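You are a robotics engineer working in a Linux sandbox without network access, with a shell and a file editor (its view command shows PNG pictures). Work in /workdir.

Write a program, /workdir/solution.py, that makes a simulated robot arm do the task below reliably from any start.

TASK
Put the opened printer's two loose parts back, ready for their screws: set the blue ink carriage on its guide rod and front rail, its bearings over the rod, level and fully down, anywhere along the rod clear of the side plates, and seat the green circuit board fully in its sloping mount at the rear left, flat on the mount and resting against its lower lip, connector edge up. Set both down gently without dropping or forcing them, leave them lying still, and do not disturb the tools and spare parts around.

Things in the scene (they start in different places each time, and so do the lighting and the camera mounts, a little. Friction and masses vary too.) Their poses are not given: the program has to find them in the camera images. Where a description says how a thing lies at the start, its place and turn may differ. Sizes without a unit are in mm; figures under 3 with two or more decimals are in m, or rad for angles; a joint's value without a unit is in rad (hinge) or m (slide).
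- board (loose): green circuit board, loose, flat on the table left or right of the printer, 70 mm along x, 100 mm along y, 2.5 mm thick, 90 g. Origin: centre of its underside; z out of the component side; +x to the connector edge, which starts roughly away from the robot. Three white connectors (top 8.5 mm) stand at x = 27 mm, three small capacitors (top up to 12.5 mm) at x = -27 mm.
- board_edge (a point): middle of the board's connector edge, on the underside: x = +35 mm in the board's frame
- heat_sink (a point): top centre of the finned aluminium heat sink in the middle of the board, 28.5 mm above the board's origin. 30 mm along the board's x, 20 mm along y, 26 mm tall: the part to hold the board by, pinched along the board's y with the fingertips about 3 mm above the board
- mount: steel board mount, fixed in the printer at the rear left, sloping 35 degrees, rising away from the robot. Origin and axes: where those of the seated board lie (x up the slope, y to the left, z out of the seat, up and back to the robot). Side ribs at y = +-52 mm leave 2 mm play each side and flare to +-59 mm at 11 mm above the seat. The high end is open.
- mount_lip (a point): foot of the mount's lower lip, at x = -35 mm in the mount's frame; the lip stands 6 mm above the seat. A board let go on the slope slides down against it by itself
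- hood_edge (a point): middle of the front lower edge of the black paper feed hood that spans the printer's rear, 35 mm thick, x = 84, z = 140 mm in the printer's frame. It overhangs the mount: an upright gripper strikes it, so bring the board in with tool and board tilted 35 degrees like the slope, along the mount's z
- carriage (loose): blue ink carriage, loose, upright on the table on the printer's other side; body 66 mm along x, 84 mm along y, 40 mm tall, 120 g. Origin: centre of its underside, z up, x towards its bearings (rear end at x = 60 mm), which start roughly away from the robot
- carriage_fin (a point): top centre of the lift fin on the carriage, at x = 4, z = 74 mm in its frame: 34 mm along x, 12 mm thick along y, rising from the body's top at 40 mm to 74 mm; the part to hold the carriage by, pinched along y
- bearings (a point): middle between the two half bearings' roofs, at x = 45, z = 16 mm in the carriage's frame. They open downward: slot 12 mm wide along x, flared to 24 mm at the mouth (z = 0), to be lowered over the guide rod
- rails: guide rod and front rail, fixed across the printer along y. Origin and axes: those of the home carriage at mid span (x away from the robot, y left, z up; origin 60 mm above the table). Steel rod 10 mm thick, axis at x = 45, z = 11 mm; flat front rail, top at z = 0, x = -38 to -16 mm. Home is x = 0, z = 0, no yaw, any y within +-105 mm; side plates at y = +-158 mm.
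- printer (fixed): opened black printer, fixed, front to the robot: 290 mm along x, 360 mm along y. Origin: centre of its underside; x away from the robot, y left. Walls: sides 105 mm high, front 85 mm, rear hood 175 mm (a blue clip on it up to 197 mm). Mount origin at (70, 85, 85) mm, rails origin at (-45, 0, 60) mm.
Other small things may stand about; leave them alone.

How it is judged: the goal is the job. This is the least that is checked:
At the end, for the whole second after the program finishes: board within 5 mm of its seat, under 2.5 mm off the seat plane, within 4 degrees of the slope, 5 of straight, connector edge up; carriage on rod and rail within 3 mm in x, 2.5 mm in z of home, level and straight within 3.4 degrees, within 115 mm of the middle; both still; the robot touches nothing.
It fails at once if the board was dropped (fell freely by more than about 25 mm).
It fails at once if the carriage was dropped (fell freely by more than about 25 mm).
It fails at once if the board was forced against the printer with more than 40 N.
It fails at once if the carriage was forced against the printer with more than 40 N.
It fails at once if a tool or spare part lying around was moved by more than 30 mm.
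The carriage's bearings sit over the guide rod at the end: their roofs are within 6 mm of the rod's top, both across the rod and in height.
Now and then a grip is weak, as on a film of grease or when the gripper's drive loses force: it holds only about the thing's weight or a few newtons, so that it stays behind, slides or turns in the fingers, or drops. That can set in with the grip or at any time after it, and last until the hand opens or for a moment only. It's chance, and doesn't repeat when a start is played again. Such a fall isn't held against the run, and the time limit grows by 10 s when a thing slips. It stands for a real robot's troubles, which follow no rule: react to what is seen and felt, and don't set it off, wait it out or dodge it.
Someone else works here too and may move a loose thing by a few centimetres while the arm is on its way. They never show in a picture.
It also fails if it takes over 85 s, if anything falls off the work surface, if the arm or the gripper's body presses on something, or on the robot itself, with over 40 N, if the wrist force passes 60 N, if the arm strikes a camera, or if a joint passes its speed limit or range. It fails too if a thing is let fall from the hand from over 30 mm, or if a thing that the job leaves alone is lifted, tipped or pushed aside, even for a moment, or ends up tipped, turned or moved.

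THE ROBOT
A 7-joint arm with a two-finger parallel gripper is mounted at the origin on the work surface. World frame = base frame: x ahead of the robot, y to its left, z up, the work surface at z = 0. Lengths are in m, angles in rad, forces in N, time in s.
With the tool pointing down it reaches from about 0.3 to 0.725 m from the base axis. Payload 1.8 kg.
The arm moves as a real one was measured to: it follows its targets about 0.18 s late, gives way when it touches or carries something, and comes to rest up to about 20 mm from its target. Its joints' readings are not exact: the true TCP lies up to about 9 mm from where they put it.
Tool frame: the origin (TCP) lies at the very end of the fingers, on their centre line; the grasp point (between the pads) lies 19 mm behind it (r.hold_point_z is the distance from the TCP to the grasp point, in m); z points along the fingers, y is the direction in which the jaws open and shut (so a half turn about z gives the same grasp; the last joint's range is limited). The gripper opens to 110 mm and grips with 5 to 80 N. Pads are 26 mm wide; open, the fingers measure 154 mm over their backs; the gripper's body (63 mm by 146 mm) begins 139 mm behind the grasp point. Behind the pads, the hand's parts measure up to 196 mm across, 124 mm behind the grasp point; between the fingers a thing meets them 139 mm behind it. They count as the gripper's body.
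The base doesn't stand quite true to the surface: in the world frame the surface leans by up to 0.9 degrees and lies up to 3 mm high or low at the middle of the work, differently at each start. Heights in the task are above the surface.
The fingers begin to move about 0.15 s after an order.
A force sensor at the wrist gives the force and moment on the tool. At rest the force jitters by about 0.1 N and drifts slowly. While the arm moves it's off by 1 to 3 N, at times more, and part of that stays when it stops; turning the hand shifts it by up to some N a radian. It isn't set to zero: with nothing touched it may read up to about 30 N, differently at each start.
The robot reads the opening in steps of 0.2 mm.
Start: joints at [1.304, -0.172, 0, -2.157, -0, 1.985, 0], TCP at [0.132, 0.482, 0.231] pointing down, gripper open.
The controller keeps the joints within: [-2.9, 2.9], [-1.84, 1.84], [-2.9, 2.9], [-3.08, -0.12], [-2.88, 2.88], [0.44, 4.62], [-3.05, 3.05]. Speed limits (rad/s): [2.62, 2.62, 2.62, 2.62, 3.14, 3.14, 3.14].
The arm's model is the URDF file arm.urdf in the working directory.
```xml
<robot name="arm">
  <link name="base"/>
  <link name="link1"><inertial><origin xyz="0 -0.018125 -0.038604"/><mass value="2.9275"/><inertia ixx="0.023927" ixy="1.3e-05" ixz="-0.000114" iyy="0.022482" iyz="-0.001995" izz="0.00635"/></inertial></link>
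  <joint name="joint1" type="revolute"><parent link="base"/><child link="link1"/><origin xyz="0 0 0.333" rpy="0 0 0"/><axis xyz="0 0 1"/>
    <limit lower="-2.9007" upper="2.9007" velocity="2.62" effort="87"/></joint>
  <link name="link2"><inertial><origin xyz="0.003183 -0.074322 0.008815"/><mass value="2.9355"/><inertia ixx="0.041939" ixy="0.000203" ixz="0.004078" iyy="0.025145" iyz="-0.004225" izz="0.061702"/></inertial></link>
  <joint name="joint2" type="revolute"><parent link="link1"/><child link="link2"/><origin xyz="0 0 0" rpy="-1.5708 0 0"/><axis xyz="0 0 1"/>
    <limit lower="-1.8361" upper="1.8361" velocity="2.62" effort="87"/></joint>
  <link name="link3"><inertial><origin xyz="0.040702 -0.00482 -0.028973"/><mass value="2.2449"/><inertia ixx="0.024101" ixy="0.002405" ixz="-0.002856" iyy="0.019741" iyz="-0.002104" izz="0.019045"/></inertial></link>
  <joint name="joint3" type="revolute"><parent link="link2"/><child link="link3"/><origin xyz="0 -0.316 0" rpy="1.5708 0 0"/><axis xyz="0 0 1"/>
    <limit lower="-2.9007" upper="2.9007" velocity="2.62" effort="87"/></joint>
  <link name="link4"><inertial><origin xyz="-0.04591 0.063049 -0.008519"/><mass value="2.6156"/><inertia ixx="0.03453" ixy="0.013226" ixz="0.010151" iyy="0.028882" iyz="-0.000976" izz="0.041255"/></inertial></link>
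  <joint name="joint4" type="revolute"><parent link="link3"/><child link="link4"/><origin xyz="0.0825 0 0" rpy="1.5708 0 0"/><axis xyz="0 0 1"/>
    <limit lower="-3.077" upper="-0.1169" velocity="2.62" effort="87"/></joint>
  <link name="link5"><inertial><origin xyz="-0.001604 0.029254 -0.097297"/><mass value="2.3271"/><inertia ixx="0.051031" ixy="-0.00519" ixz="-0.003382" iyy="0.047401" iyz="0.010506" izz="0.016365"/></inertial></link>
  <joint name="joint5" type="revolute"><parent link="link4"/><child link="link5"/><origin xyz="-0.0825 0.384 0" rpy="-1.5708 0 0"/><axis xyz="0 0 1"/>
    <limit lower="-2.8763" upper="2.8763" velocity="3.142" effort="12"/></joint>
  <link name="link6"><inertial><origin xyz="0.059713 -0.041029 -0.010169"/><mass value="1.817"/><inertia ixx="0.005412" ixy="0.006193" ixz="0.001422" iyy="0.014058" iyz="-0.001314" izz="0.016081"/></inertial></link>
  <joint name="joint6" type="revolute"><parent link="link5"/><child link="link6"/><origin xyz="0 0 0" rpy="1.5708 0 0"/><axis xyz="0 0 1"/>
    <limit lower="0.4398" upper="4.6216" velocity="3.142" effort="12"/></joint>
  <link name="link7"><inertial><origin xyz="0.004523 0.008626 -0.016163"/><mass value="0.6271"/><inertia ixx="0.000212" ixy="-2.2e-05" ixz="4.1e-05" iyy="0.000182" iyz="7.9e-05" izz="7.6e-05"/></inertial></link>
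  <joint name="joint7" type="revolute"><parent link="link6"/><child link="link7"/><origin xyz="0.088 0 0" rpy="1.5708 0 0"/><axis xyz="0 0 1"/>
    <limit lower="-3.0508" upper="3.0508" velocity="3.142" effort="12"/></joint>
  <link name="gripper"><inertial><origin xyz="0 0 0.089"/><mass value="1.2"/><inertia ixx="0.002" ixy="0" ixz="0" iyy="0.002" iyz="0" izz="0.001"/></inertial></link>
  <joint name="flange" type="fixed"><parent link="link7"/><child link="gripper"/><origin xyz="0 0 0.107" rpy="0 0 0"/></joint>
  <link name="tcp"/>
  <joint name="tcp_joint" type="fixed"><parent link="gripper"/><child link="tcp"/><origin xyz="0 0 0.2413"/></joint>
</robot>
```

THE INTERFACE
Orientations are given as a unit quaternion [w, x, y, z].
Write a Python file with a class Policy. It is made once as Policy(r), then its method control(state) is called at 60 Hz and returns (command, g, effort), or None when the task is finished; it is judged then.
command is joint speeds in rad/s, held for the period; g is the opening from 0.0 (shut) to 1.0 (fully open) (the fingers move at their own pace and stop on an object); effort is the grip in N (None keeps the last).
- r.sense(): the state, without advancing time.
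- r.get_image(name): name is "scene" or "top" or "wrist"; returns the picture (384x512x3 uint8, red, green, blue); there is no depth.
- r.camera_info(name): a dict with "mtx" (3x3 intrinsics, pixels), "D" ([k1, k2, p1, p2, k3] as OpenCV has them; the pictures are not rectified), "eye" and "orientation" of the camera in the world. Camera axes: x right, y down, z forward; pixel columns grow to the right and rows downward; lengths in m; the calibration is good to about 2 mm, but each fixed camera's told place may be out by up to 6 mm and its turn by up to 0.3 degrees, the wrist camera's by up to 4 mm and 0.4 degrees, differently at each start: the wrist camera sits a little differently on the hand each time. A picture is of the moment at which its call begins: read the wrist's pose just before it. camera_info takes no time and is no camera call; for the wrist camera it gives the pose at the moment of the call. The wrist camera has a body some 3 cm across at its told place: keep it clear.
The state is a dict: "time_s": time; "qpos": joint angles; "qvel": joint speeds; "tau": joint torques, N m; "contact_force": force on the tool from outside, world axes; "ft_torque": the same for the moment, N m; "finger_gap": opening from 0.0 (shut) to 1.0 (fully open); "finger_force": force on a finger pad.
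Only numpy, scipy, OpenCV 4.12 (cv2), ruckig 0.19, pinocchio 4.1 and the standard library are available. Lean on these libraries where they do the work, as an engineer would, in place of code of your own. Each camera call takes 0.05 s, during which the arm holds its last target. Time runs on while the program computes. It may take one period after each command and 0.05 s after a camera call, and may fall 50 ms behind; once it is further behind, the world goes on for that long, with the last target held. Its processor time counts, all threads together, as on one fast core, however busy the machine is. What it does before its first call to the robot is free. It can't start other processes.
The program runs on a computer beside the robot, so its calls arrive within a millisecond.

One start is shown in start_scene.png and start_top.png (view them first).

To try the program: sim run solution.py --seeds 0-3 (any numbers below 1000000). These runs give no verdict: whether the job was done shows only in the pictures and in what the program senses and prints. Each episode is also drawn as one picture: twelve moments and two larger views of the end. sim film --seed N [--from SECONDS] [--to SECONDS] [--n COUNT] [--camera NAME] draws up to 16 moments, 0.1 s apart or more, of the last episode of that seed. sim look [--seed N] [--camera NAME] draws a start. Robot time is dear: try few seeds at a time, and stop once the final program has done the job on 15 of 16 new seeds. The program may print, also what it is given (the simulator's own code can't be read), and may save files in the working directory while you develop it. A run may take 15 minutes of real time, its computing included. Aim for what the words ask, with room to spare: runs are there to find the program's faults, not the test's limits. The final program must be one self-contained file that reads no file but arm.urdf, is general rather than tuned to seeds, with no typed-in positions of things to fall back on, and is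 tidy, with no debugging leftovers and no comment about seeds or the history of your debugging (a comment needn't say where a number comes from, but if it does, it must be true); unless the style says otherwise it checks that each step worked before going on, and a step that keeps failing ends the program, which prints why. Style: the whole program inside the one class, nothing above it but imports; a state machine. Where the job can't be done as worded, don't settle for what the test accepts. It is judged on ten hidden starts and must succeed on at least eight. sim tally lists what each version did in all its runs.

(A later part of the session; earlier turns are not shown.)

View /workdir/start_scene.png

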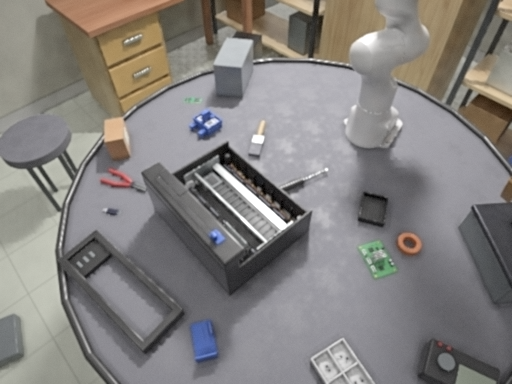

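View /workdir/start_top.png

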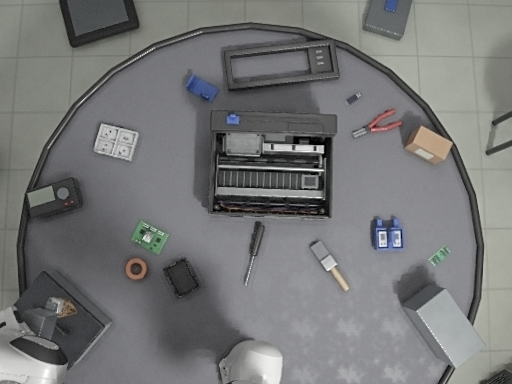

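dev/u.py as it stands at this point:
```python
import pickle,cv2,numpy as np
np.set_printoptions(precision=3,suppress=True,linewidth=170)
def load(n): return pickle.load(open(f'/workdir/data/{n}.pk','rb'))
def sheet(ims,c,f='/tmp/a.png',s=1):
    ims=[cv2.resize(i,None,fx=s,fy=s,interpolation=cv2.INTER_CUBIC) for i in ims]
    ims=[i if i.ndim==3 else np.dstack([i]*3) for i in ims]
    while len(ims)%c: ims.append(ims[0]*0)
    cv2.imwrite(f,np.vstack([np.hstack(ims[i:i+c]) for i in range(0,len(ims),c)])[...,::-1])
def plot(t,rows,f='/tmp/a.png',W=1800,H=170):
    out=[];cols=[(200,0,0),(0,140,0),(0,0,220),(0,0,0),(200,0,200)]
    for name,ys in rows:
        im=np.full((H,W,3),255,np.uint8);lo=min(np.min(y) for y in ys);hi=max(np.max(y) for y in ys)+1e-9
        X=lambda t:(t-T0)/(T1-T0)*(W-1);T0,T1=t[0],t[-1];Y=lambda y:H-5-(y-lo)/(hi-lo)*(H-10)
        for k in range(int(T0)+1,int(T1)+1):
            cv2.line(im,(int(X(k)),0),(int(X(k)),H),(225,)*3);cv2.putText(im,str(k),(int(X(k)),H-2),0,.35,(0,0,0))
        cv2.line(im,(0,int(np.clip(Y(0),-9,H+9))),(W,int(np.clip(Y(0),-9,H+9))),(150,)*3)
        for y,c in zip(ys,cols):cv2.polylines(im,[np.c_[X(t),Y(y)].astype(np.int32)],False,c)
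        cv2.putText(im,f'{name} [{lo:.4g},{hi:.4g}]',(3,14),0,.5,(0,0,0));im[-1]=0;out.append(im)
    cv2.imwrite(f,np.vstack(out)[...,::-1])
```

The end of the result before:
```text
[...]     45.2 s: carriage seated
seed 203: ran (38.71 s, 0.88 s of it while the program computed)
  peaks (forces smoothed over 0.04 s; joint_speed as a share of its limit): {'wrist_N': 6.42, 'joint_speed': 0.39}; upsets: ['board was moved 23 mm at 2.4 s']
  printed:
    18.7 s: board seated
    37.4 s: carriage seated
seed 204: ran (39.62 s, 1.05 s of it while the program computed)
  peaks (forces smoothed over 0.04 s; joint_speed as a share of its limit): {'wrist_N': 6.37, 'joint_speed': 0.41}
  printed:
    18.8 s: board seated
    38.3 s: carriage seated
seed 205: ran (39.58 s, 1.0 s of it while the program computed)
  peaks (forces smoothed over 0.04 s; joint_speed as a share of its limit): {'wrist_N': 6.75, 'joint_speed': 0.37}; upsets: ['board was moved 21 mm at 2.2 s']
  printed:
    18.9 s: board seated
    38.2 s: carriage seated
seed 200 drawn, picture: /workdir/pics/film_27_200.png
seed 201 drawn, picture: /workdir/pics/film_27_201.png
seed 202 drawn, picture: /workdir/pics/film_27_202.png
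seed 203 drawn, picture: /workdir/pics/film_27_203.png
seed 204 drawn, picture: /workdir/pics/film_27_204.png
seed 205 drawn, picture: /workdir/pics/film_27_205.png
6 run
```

```bash
cd /workdir; sim run solution.py --seeds 206-215 | grep -v drawn; cd dev; python3 -c "
from u import *
import glob
ims=[]
for s in range(200,216):
    f=glob.glob(f'../pics/film_*_{s}.png')
    if not f:print('no picture',s);continue
    im=cv2.imread(f[0])[675:985,90:560,::-1].copy();cv2.putText(im,str(s),(400,25),0,.7,(255,255,0),2);ims.append(im)
sheet(ims,4)"
```

View /tmp/a.png

```text
seed 206: ran (51.85 s, 1.87 s of it while the program computed)
  peaks (forces smoothed over 0.04 s; joint_speed as a share of its limit): {'wrist_N': 6.66, 'joint_speed': 0.49}; upsets: ['board was moved 22 mm at 3.3 s']
  printed:
    20.9 s: board seated
    30.7 s, carriage: grip gave way on the way up; retrying
    50.5 s: carriage seated
seed 207: ran (39.31 s, 0.96 s of it while the program computed)
  peaks (forces smoothed over 0.04 s; joint_speed as a share of its limit): {'wrist_N': 6.24, 'joint_speed': 0.35}; upsets: ['board was moved 16 mm at 1.3 s']
  printed:
    18.4 s: board seated
    38.0 s: carriage seated
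seed 208: ran (40.01 s, 1.21 s of it while the program computed)
  peaks (forces smoothed over 0.04 s; joint_speed as a share of its limit): {'wrist_N': 6.34, 'joint_speed': 0.5}
  printed:
    20.9 s: board seated
    38.7 s: carriage seated
seed 209: ran (39.15 s, 0.9 s of it while the program computed)
  peaks (forces smoothed over 0.04 s; joint_speed as a share of its limit): {'wrist_N': 6.01, 'joint_speed': 0.35}
  printed:
    18.4 s: board seated
    37.8 s: carriage seated
seed 210: ran (40.75 s, 0.88 s of it while the program computed)
  peaks (forces smoothed over 0.04 s; joint_speed as a share of its limit): {'wrist_N': 6.07, 'joint_speed': 0.48}; upsets: ['board was moved 23 mm at 3.3 s']
  printed:
    21.3 s: board seated
    39.4 s: carriage seated
seed 211: ran (40.02 s, 0.9 s of it while the program computed)
  peaks (forces smoothed over 0.04 s; joint_speed as a share of its limit): {'wrist_N': 6.37, 'joint_speed': 0.35}; upsets: ['board was moved 22 mm at 2.2 s']
  printed:
    18.9 s: board seated
    38.7 s: carriage seated
seed 212: ran (38.31 s, 0.89 s of it while the program computed)
  peaks (forces smoothed over 0.04 s; joint_speed as a share of its limit): {'wrist_N': 6.0, 'joint_speed': 0.37}
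  printed:
    18.3 s: board seated
    37.0 s: carriage seated
seed 213: ran (74.59 s, 4.31 s of it while the program computed)
  peaks (forces smoothed over 0.04 s; joint_speed as a share of its limit): {'wrist_N': 6.15, 'joint_speed': 0.41}
  printed:
    18.6 s, board: part does not lie in its seat; retrying
    36.0 s, board: part does not lie in its seat; retrying
    53.0 s: board seated
    73.2 s: carriage seated
seed 214: ran (40.47 s, 0.95 s of it while the program computed)
  peaks (forces smoothed over 0.04 s; joint_speed as a share of its limit): {'wrist_N': 6.92, 'joint_speed': 0.48}; upsets: ['board was moved 24 mm at 2.5 s']
  printed:
    21.0 s: board seated
    39.1 s: carriage seated
seed 215: ran (38.9 s, 0.97 s of it while the program computed)
  peaks (forces smoothed over 0.04 s; joint_speed as a share of its limit): {'wrist_N': 12.06, 'joint_speed': 0.4}; upsets: ['board was moved 25 mm at 1.4 s']
  printed:
    19.5 s: board seated
    37.5 s: carriage seated
10 run
```

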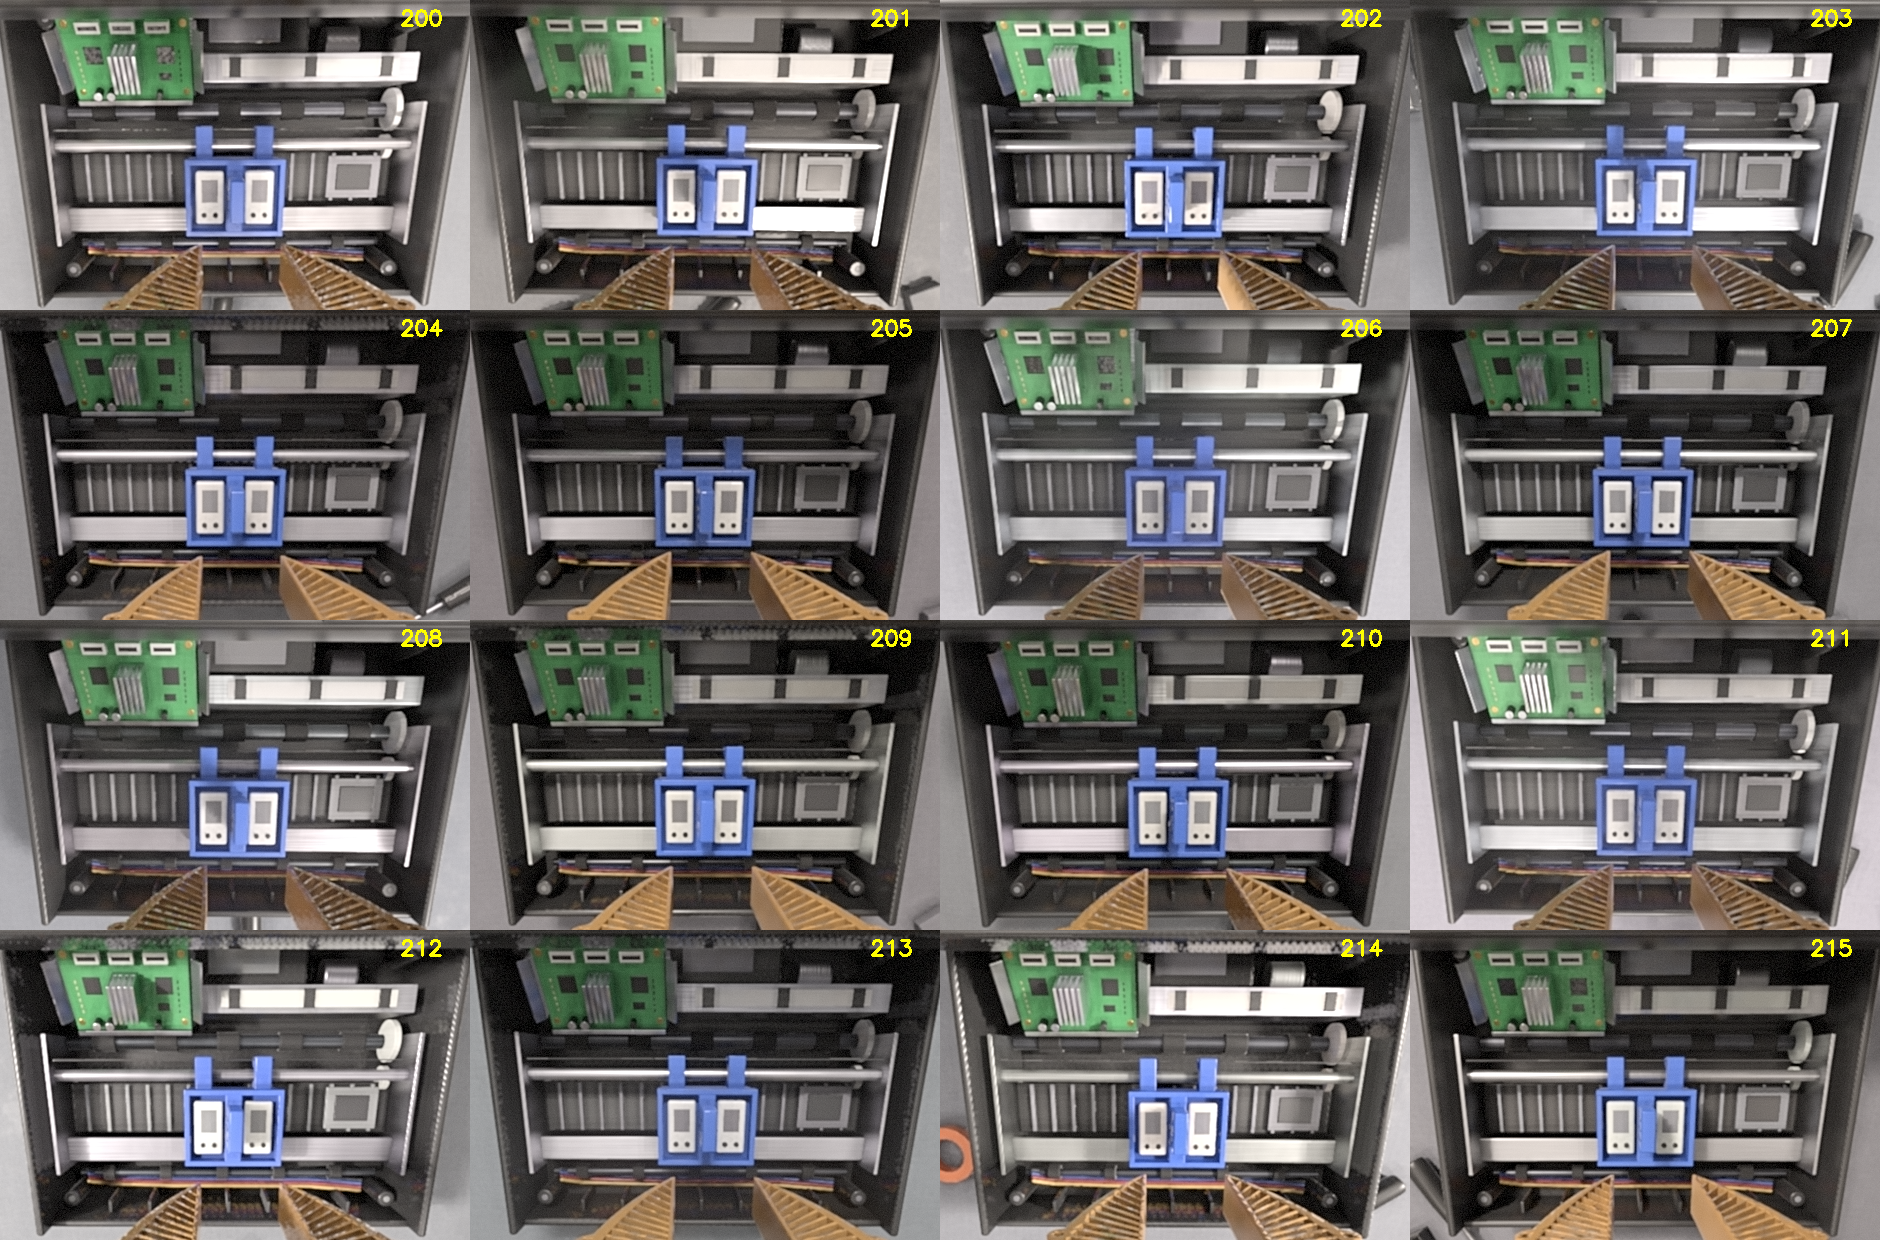

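```bash
cd /workdir; a=$(sim film --seed 213 --from 18.5 --to 52.9 --n 3 --camera wrist | awk '{print $2}'); b=$(sim film --seed 206 --from 29.2 --to 34 --n 12 --camera wrist| awk '{print $2}'); c=$(sim film --seed 215 --from 4 --to 36 --n 16 --camera wrist| awk '{print $2}'); cp $a /tmp/a.png; cp $b /tmp/b.png; cp $c /tmp/c.png; sim tally; sed -n '420,$p' solution.py; grep -niE "seed|debug|pickle|open\(" solution.py
```

View /tmp/a.png

View /tmp/b.png

View /tmp/c.png

```text
version 1, dev/p0.py: 2 runs, on seeds 0-1; peak wrist force 0 N, highest fall 0 mm, largest shift of a thing to be left alone 0 mm
version 2, dev/p1.py: 3 runs, on seeds 1-3; peak wrist force 2 N, highest fall 0 mm, largest shift of a thing to be left alone 0 mm
version 3, dev/logged.py: 2 runs, on seeds 1-2; peak wrist force 6 N, highest fall 0 mm, largest shift of a thing to be left alone 0 mm
version 4, dev/logged.py: 6 runs, on seeds 3-8; peak wrist force 17 N, highest fall 0 mm, largest shift of a thing to be left alone 0 mm
version 5, dev/logged.py: 4 runs, on seeds 5,7,22,32; peak wrist force 6 N, highest fall 0 mm, largest shift of a thing to be left alone 0 mm
version 6, dev/faulty.py: 3 runs, on seeds 5,7,32; peak wrist force 19 N, highest fall 80 mm, largest shift of a thing to be left alone 0 mm
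version 7, dev/faulty.py: 1 runs, on seeds 5; peak wrist force 7 N, highest fall 50 mm, largest shift of a thing to be left alone 0 mm
version 8, solution.py as it stands: 16 runs, on seeds 200-215; peak wrist force 12 N, highest fall 0 mm, largest shift of a thing to be left alone 0 mm
                now.control_interface = ruckig.ControlInterface.Velocity
            result = timing.update(now, step)
            step.pass_to_input(now)
            s, rate, change = step.new_position[0], step.new_velocity[0], step.new_acceleration[0]
            self.q_ref, self.v_ref = path(s), path(s, 1) * rate
            self.a_ref = path(s, 2) * rate ** 2 + path(s, 1) * change
            yield
        return False

    def ease_off(self):
        """Stop where the arm is, without pushing on."""
        self.q_ref, self.v_ref, self.a_ref = np.array(self.sensed["qpos"]), np.zeros(7), np.zeros(7)
        self.past_refs.clear()
        self.integral[:] = 0.0

    def plan(self, goal, arc=False):
        """Joint path, as a spline on [0, 1], that takes the tool straight or in an arc about the base."""
        start = self.ref_pose()
        distance, degrees = self.separation(start, goal)
        turn = pin.log3(goal[:3, :3] @ start[:3, :3].T)
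        bearing = np.arctan2(goal[1, 3], goal[0, 3])
        swing = bearing - np.arctan2(start[1, 3], start[0, 3]) if arc else 0.0
        shift = (self.frame(yaw=-swing) @ goal - start)[:3, 3]
        if distance > self.LONG_WAY:
            near = self.solve_joints(goal, np.r_[bearing, self.RELAXED_JOINTS], 0.01)
        else:  # joints 1 and 3, and 5 and 7, can be nearly parallel: prefer the less twisted solution
            shoulder, wrist = np.clip(self.q_ref[[2, 4]], -5 * distance, 5 * distance)
            near = self.q_ref + (shoulder, 0, -shoulder, 0, -wrist, 0, wrist)
        q_goal = self.solve_joints(goal, near, 0.004)
        miss, miss_degrees = self.separation(self.tool_pose(q_goal), goal)
        if miss > 0.005 or miss_degrees > 8:
            raise self.GiveUp(f"the arm can't reach {np.round(goal[:3, 3], 3)} as needed")
        shares = np.linspace(0, 1, 4 + int(distance / 0.05 + degrees / 8))
        joints = [self.q_ref]
        for share in shares[1:-1]:
            pose = self.frame(yaw=share * swing) @ self.frame(*(start[:3, 3] + share * shift))
            pose[:3, :3] = pin.exp3(share * turn) @ start[:3, :3]
            direct = self.q_ref + share * (q_goal - self.q_ref)
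            joints.append(self.solve_joints(pose, direct, 0.1))
        joints.append(q_goal)
        if np.abs(np.diff(joints, axis=0)).max() > 0.8:
            raise self.GiveUp(f"no smooth way to {np.round(goal[:3, 3], 3)}")
        return CubicSpline(shares, joints)

    def solve_joints(self, pose, near, pull):
        """Inverse kinematics within the joints' ranges, drawn towards `near` with weight `pull`."""
        weights = np.array([10, 10, 10, 1, 1, 1])
        pull = pull * np.array([1, 1, 6, 1, 1, 1, 1])  # joints 1 and 3 nearly line up: keep 3 quiet

        def residuals(q):
            reached = self.tool_pose(q)
            error = np.r_[(reached - pose)[:3, 3], pin.log3(reached[:3, :3] @ pose[:3, :3].T)]
            return np.r_[weights * error, pull * (q - near)]

        def derivatives(q):
            return np.r_[weights[:, None] * self.jacobian(q, self.tcp_id), np.diag(pull)]

        bounds = np.array([self.arm.lowerPositionLimit + 0.08, self.arm.upperPositionLimit - 0.08])
        bounds[:, 2], bounds[:, 4] = (-0.7, 0.7), (-1.9, 1.9)  # beyond, the arm can't untwist smoothly
        return least_squares(residuals, np.clip(near, *bounds), derivatives, bounds, max_nfev=50).x

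    def servo(self):
        """Joint speeds that lead the arm's target so far that the arm is on the reference."""
        self.past_refs.append(self.q_ref)
        error = self.past_refs[0] - self.sensed["qpos"]
        self.integral = np.clip(self.integral + 1.5 * self.DT * np.clip(error, -0.005, 0.005), -0.03, 0.03)
        self.friction_sign += 0.5 * (np.tanh(self.v_ref / 0.002 + error / 0.001) - self.friction_sign)
        jacobian = self.jacobian(self.q_ref, self.flange_id)
        stiffness = self.JOINT_STIFFNESS + jacobian.T @ self.FLANGE_STIFFNESS @ jacobian
        damping = self.JOINT_DAMPING + jacobian.T @ self.FLANGE_DAMPING @ jacobian
        inertia = self.ROTOR_INERTIA + pin.crba(self.arm, self.arm_data, self.q_ref)
        torque = inertia @ self.a_ref + damping @ self.v_ref + 0.9 * self.FRICTION * self.friction_sign
        target = self.q_ref + np.linalg.solve(stiffness, torque) + 0.5 * error + self.integral
        speeds = np.clip((target - self.q_sent) / self.DT, -2.2, 2.2)
        self.q_sent += speeds * self.DT
        return speeds

    def tool_pose(self, q=None):
        q = np.asarray(self.sensed["qpos"]) if q is None else q
        pin.framesForwardKinematics(self.arm, self.arm_data, q)
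        return self.arm_data.oMf[self.tcp_id].homogeneous.copy()

    def ref_pose(self):
        return self.tool_pose(self.q_ref)

    def jacobian(self, q, frame_id):
        return pin.computeFrameJacobian(self.arm, self.arm_data, q, frame_id, pin.LOCAL_WORLD_ALIGNED)

    # ------------------------------------------------------------------ vision

    def take_view(self, camera="wrist"):
        """A picture, with the poses of camera and tool, once the arm has settled."""
        yield from self.wait(0.25 if camera == "wrist" else self.DT)
        tool = self.tool_pose(np.asarray(self.robot.sense()["qpos"]))
        info = self.robot.camera_info(camera)
        image = self.robot.get_image(camera)
        pose = self.frame(*info["eye"])
        pose[:3, :3] = Rotation.from_quat(info["orientation"], scalar_first=True).as_matrix()
        return SimpleNamespace(camera=camera, image=image, pose=pose, tool=tool,
                               mtx=np.asarray(info["mtx"]), lens=np.asarray(info["D"]))

    def find_printer(self, view):
        """The printer's pose anywhere in the top camera's picture, or None."""
        x, y, _ = self.on_plane(view, view.mtx[:2, 2], 0.0)
        guesses = [self.frame(x, y, yaw=yaw) for yaw in np.radians(np.arange(-24, 25, 3))]
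        pose, support = self.fit(view, self.printer, guesses, reach=130, tilt=0.003, tries=2)
        return pose if support > self.MIN_SUPPORT else None

    def find_part(self, view):
        """The part's pose, from the best fit at any patch of its colour, or None."""
        part, close = self.part, view.camera == "wrist"
        mask = cv2.morphologyEx(self.colour_mask(view, part), cv2.MORPH_CLOSE, np.ones((5, 5)))
        best, best_support = None, self.SURE_SUPPORT if close else self.ROUGH_SUPPORT
        for patch in cv2.findContours(mask, cv2.RETR_EXTERNAL, cv2.CHAIN_APPROX_SIMPLE)[0]:
            centre, size, _ = cv2.minAreaRect(patch)
            point = self.on_plane(view, centre, part.centre[2] + 0.07)
            in_printer = self.over_printer(point)
            if not in_printer:
                point = self.on_plane(view, centre, part.centre[2])
            size = np.array(size) * np.linalg.norm(point - view.pose[:3, 3]) / view.mtx[0, 0]
            if size.min() < 0.025 or not 0.045 < size.max() < 0.2 or (in_printer and not close):
                continue
            turns = [(yaw, 0, 0) for yaw in range(-180, 180, 6)]
            if in_printer:
                turns += [(yaw, pitch, roll) for yaw in range(-40, 41, 8) for pitch, roll in self.LEANS]
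            guesses = [self.frame(*point, *np.radians(turn)) @ self.frame(*-part.centre) for turn in turns]
            pose, support = self.fit(view, part, guesses, reach=20 if close else 8, tilt=0.005)
            if close and (in_printer or support < 0.9):
                pose, support = self.fit(view, part, guesses, reach=20, tilt=0.3, tries=6)
            if support > best_support:
                best, best_support = pose, support
        return best

    def fit(self, view, thing, guesses, reach, tilt, tries=1):
        """A thing's pose within `reach` pixels of one of the guesses, and its support."""
        slopes = self.slopes(view, thing)
        candidates = self.search(view, slopes, thing, guesses, reach)[:tries]
        return max((self.refine(view, slopes, thing, pose, tilt) for pose in candidates),
                   key=lambda result: result[1])

    def colour_mask(self, view, part):
        """Where the picture has the part's tint. Unlike saturation, the tint outlasts glare."""
        tint = cv2.blur(view.image @ np.float32(self.CHANNELS[part.colour]), (3, 3))
        return np.uint8(tint > np.median(tint[::4, ::4]) + part.min_tint)

    def slopes(self, view, thing):
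        """Picture gradients in the thing's edge channels; NaN where something covers it.

        They are taken in linear light, where blur doesn't make bright shapes look larger.
        """
        light = cv2.GaussianBlur(view.image.astype(np.float32) ** 2, (0, 0), 0.7)
        level = cv2.blur(cv2.cvtColor(light, cv2.COLOR_RGB2GRAY), (41, 41)) + 25 ** 2
        planes = cv2.transform(light, np.float32([self.CHANNELS[name] for name in thing.channels]))
        slopes = np.dstack([cv2.Sobel(planes, -1, 1, 0), cv2.Sobel(planes, -1, 0, 1)])
        slopes /= 16 * np.sqrt(level)[..., None]
        if view.camera == "wrist":
            slopes[self.FINGER_HOLDER_ROW:] = np.nan
            covers = [cv2.inRange(cv2.cvtColor(view.image, cv2.COLOR_RGB2HSV), *self.FINGER_HSV)]
            if thing is self.printer:
                covers += [self.colour_mask(view, part) for part in (self.board, self.carriage)]
            for cover in covers:
                mask = cv2.morphologyEx(cover, cv2.MORPH_OPEN, np.ones((3, 3)))
                slopes[cv2.dilate(mask, np.ones((7, 7))) > 0] = np.nan
        return slopes

    def edge_pixels(self, view, thing, pose):
        """Pixels of the model's edge points, their normals, and weights on the slope planes."""
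        pixels = self.project(view, pose, thing.points)
        along = self.project(view, pose, thing.points + 0.001 * thing.tangents) - pixels
        normals = along[:, ::-1] * (1, -1) / np.linalg.norm(along, axis=1, keepdims=True)
        weights = (normals[:, :, None] * thing.channel_of_point[:, None, :]).reshape(len(pixels), -1)
        return pixels, normals, weights

    def search(self, view, slopes, thing, guesses, reach):
        """The guesses, each shifted level by up to `reach` pixels onto the edges, best first."""
        slopes = np.nan_to_num(slopes)
        slopes /= np.maximum(np.linalg.norm(slopes, axis=2, keepdims=True), 10)
        slopes = cv2.GaussianBlur(slopes, (0, 0), 0.8)
        found = []
        for guess in guesses:
            pixels, _, weights = self.edge_pixels(view, thing, guess)
            pixels = np.clip(np.round(pixels), -200, 700).astype(int)
            corner, size = pixels.min(0), np.ptp(pixels, axis=0) + 1
            template = np.zeros((size[1], size[0], slopes.shape[2]), np.float32)
            np.add.at(template, tuple((pixels - corner).T[::-1]), weights)
            window = cv2.warpAffine(slopes, np.c_[np.eye(2), reach - corner],
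                                    tuple(size + 2 * reach), flags=cv2.INTER_NEAREST)
            _, score, _, where = cv2.minMaxLoc(cv2.matchTemplate(window, template, cv2.TM_CCORR))
            centre = self.transform(guess, thing.centre)
            pixel = self.project(view, guess, thing.centre[None])[0] + where - reach
            found.append((score, self.frame(*(self.on_plane(view, pixel, centre[2]) - centre)) @ guess))
        return [pose for _, pose in sorted(found, key=lambda entry: -entry[0])]

    def refine(self, view, slopes, thing, guess, tilt):
        """Fit a pose to nearby edges; `tilt` says how far the guess's tilt may be out.

        Returns the pose and the share of the visible edge points that lie on an edge.
        """
        close = view.camera == "wrist"
        spread = np.array([0.05, 0.05, 0.05 if close else 0.002, tilt, tilt, 0.3])
        visible = np.ones(len(thing.points), bool)
        if thing is self.printer:
            visible = ~self.behind_hood(view, guess)

        def moved(change):
            return guess @ pin.exp6(change).homogeneous

        def residuals(change, points, edges, normals):
            misses = ((self.project(view, moved(change), points) - edges) * normals).sum(1)
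            return np.r_[np.sign(misses) * np.sqrt(np.log1p(2 * misses ** 2)), 2 * change / spread]

        change = np.zeros(6)
        for reach in (5, 3, 2, 2) if close else (2, 2):
            pixels, normals, weights = self.edge_pixels(view, thing, moved(change))
            steps = np.linspace(-reach, reach, 8 * reach + 1)
            lines = pixels[:, None] + steps[:, None] * normals[:, None]
            samples = cv2.remap(slopes, lines.astype(np.float32), None, cv2.INTER_LINEAR,
                                borderValue=(np.nan,) * 4)
            profiles = cv2.GaussianBlur((samples * weights[:, None]).sum(2), (9, 1), 2)
            seen = visible & np.isfinite(profiles).all(1)
            offsets = steps[profiles.argmax(1)]
            hit = seen & (profiles.max(1) > 2.5) & (np.abs(offsets) < reach)
            if hit.sum() < 20:
                return guess, 0.0
            edges = pixels + offsets[:, None] * normals
            change = least_squares(residuals, change, method="lm", x_scale="jac", ftol=1e-3,
                                   args=(thing.points[hit], edges[hit], normals[hit])).x
        return moved(change), (hit & (np.abs(offsets) <= 1)).sum() / max(seen.sum(), 0.2 * len(seen))

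    def behind_hood(self, view, pose):
        """Which of the printer's edge points its hood hides, or nearly hides."""
        eye, points = (np.linalg.inv(pose) @ view.pose)[:3, 3], self.printer.points
        lean = (eye[0] - points[:, 0]) / (eye[2] - points[:, 2])
        return np.any([points[:, 0] + lean * (z - points[:, 2]) > 0.082 for z in (0.140, 0.175)], axis=0)

    @staticmethod
    def project(view, pose, points):
        seen = np.linalg.inv(view.pose) @ pose
        return cv2.projectPoints(points, pin.log3(seen[:3, :3]), seen[:3, 3], view.mtx, view.lens)[0][:, 0]

    @staticmethod
    def on_plane(view, pixel, z):
        """Where a pixel's ray meets the level plane at height z."""
        ideal = cv2.undistortPoints(np.array([[pixel]], float), view.mtx, view.lens).ravel()
        eye, ray = view.pose[:3, 3], view.pose[:3, :3] @ np.r_[ideal, 1]
        return eye + ray * (z - eye[2]) / ray[2]

    # ------------------------------------------------------------------ things
    # Sizes that the task doesn't state were measured in wrist pictures.
    # A part's `top` and `grasp_*` are in its own frame, its `seat` in the printer's. The stops
    # of `way_in`, the `pushes` that follow them (each up to `touch` N) and the `tolerance`
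    # of the final check are in the seat's frame.

    def describe_board(self):
        outlines = [("green", self.rectangle(-35, 35, -50, 50, 2.5))]
        outlines += [("green", self.rectangle(-3.2, 10.8, y - 7, y + 7, 4)[::-1])  # chips
                     for y in (-29.8, 27.9)]
        outlines += [("grey", self.rectangle(22.3, 31, y - 9.4, y + 9.4, 8.5))     # connectors
                     for y in (-26, 0, 26)]
        return self.describe(
            outlines, spacing=3, name="board", colour="green", min_tint=14,
            top=0.0285, grasp_x=0.0, grasp_z=0.0055, handle_width=0.020,
            seat=self.frame(0.070, 0.085, 0.085, pitch=-np.radians(35)),
            way_in=[(-0.040, 0, 0.100), (-0.006, 0, 0.045), (0.004, 0, 0.016)],
            pushes=[(0, 0, -0.024), (-0.009, 0, 0)], touch=4.0,
            tolerance=(0.003, 0.0035, 0.004), table_place=None, setbacks=0)

    def describe_carriage(self):
        outlines = [("blue", self.rectangle(-33, 33, -42, 42, 40)[1:])]
        outlines += [("blue", [(40, a, 25.5), (60, a, 25.5), (60, b, 25.5), (40, b, 25.5)])
                     for a, b in ((19.0, 32.8), (-32.8, -19.0))]                   # bearings
        outlines += [("grey", self.rectangle(-22.7, 23.2, a, b, 35.9))
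                     for a, b in ((10.1, 33.3), (-33.3, -10.1))]                   # cartridges
        return self.describe(
            outlines, spacing=3, name="carriage", colour="blue", min_tint=22,
            top=0.074, grasp_x=0.004, grasp_z=0.046, handle_width=0.012,
            seat=self.frame(-0.045, 0, 0.060),
            way_in=[(-0.005, 0, 0.080), (0, 0, 0.026)],
            pushes=[(0, 0, -0.034)], touch=6.0,
            tolerance=(0.0025, 0.100, 0.0035), table_place=None, setbacks=0)

    def describe_printer(self, mount):
        on_mount = [[(-39.6, 48, 6), (-39.6, -48, 6)],                             # lip
                    [(22, 60.2, 11.8), (-26, 60.2, 11.8)],                         # side ribs
                    [(0, -60.2, 11.8), (22, -60.2, 11.8)],
                    [(24, -52.2, 0), (37, -52.2, 0), (37, 52.2, 0), (24, 52.2, 0)]]
        lines = [1000 * self.transform(mount, np.array(line) / 1000) for line in on_mount]
        lines += [[(-61, -155, 60), (-61, 155, 60)],                               # front rail
                  [(-83, 155, 60), (-83, -155, 60)],
                  [(30, 161.7, 84.2), (-85, 161.7, 84.2)],                         # side plates
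                  [(-85, -161.7, 84.2), (30, -161.7, 84.2)],
                  [(51.8, 15, 72.5), (51.8, -156.8, 72.5),                         # cable tray
                   (74.3, -156.8, 72.5), (74.3, 15, 72.5)],
                  self.rectangle(-53.3, -13, -144.4, -93.9, 49.1)]                 # square cap
        for y in (-1.7, -65.5, -129.3):                                            # cable straps
            lines += [[(73, y - 5.1, 74.5), (55, y - 5.1, 74.5)],
                      [(55, y + 5.1, 74.5), (73, y + 5.1, 74.5)]]
        return self.describe([("grey", line) for line in lines], spacing=5, name="printer")

    def describe(self, outlines, spacing, **facts):
        """A thing and its edge model. Seen from above, an outline has its bright side on the left."""
        points, tangents, names = [], [], []
        for name, corners in outlines:
            corners = np.array(corners, float)
            for a, b in zip(corners, corners[1:]):
                length = np.linalg.norm(b - a)
                for point in np.linspace(a, b, int(length / spacing) + 2)[1:-1]:
                    points.append(point / 1000)
                    tangents.append((b - a) / length)
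                    names.append(name)
        points, channels = np.array(points), sorted(set(names))
        return SimpleNamespace(
            points=points, tangents=np.array(tangents), centre=(points.min(0) + points.max(0)) / 2,
            channels=channels, channel_of_point=np.array(names)[:, None] == np.array(channels),
            pose=None, **facts)

    @staticmethod
    def rectangle(x0, x1, y0, y1, z):
        return [(x1, y0, z), (x1, y1, z), (x0, y1, z), (x0, y0, z), (x1, y0, z)]

    # ---------------------------------------------------------------- geometry

    @staticmethod
    def frame(x=0.0, y=0.0, z=0.0, yaw=0.0, pitch=0.0, roll=0.0):
        return pin.SE3(pin.rpy.rpyToMatrix(roll, pitch, yaw), np.array([x, y, z], float)).homogeneous

    @staticmethod
    def transform(pose, points):
        return points @ pose[:3, :3].T + pose[:3, 3]

    @classmethod
    def at_height(cls, pose, z):
        """The pose, raised to height z if it is lower."""
        return cls.frame(z=max(0.0, z - pose[2, 3])) @ pose

    @staticmethod
    def separation(a, b):
        """Distance and angle (degrees) between two poses."""
        turn = pin.log3(a[:3, :3].T @ b[:3, :3])
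        return np.linalg.norm(a[:3, 3] - b[:3, 3]), np.degrees(np.linalg.norm(turn))
```

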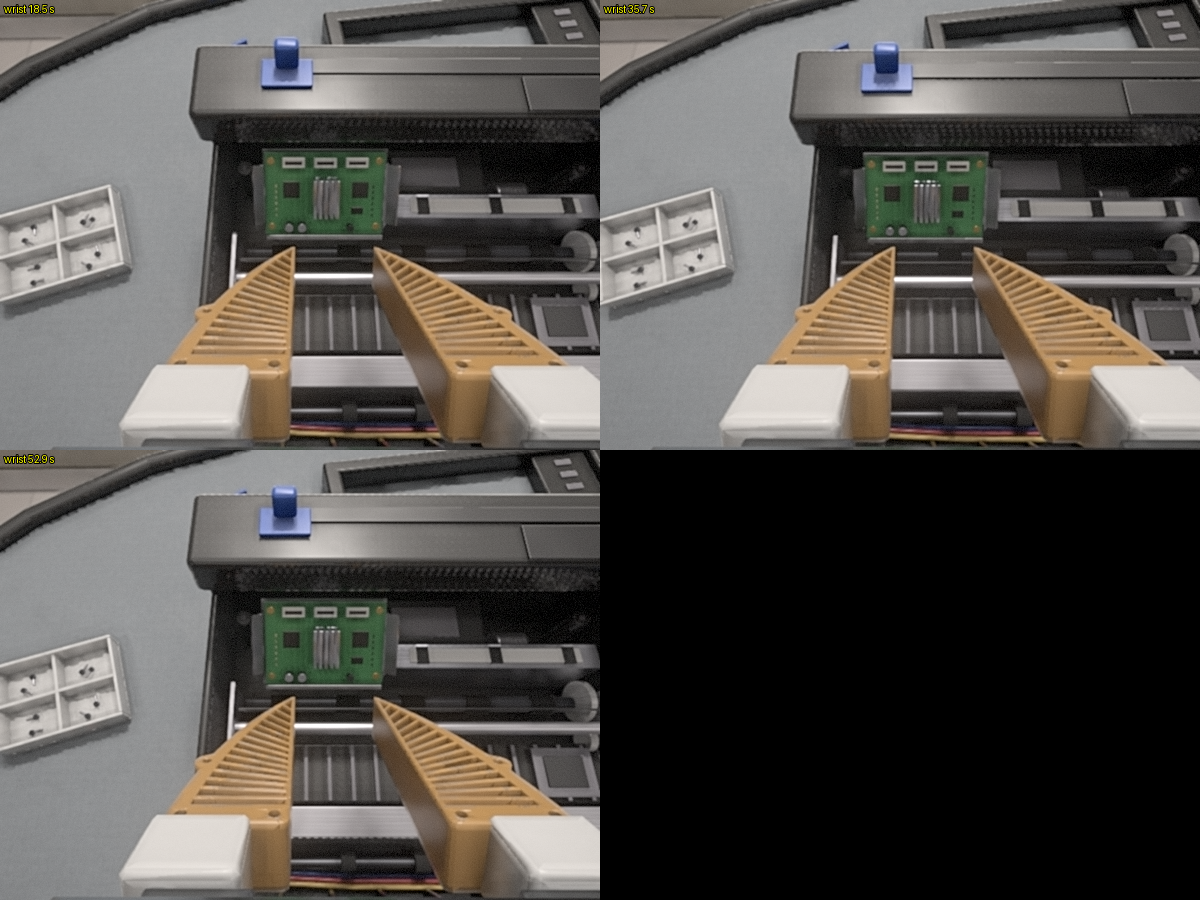

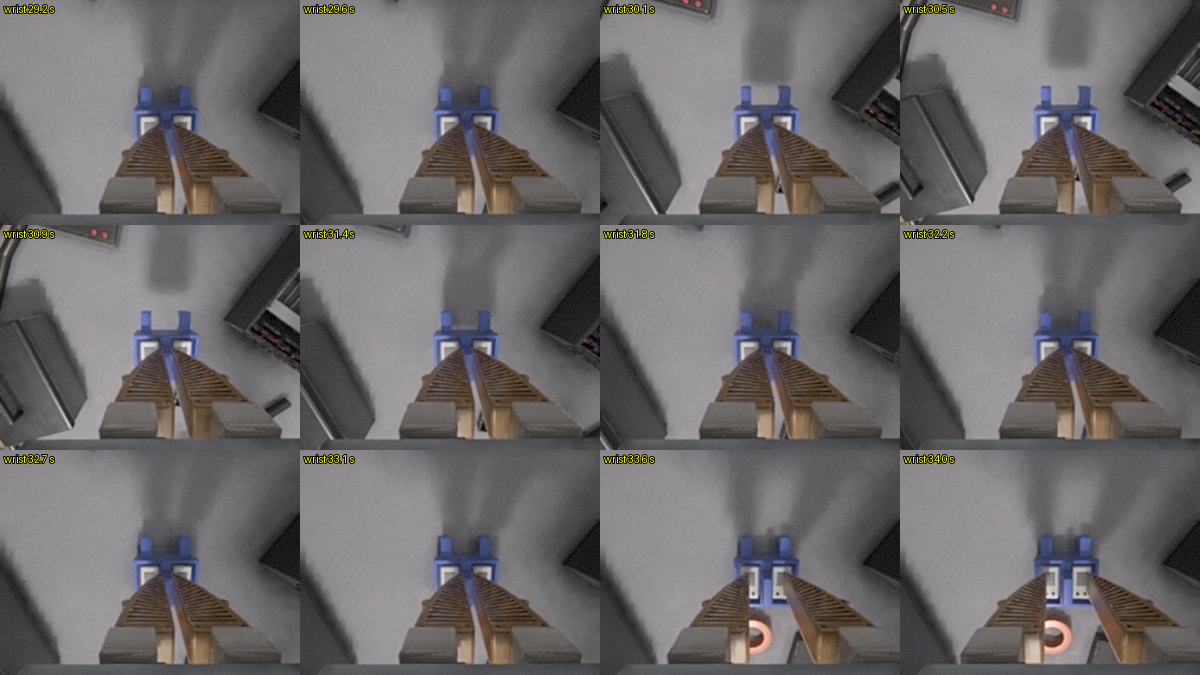

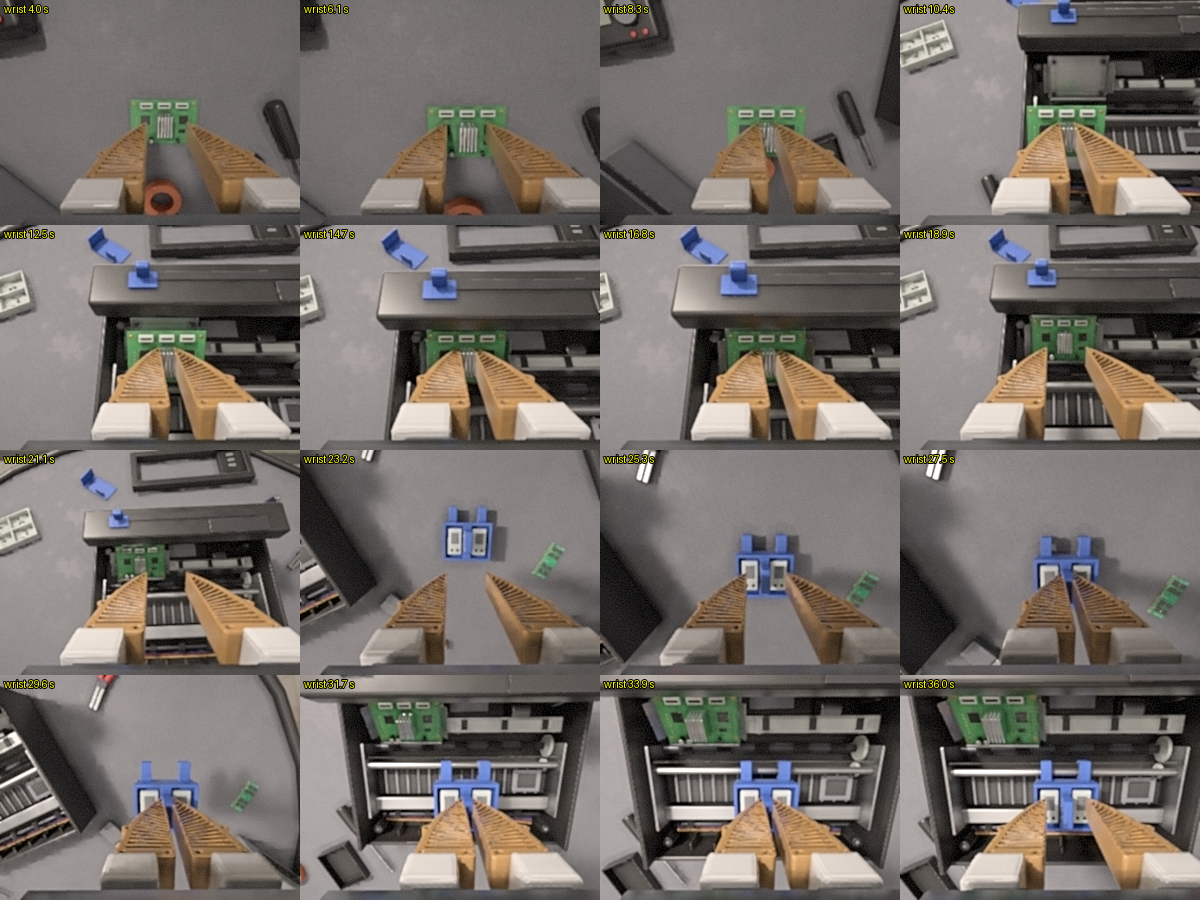

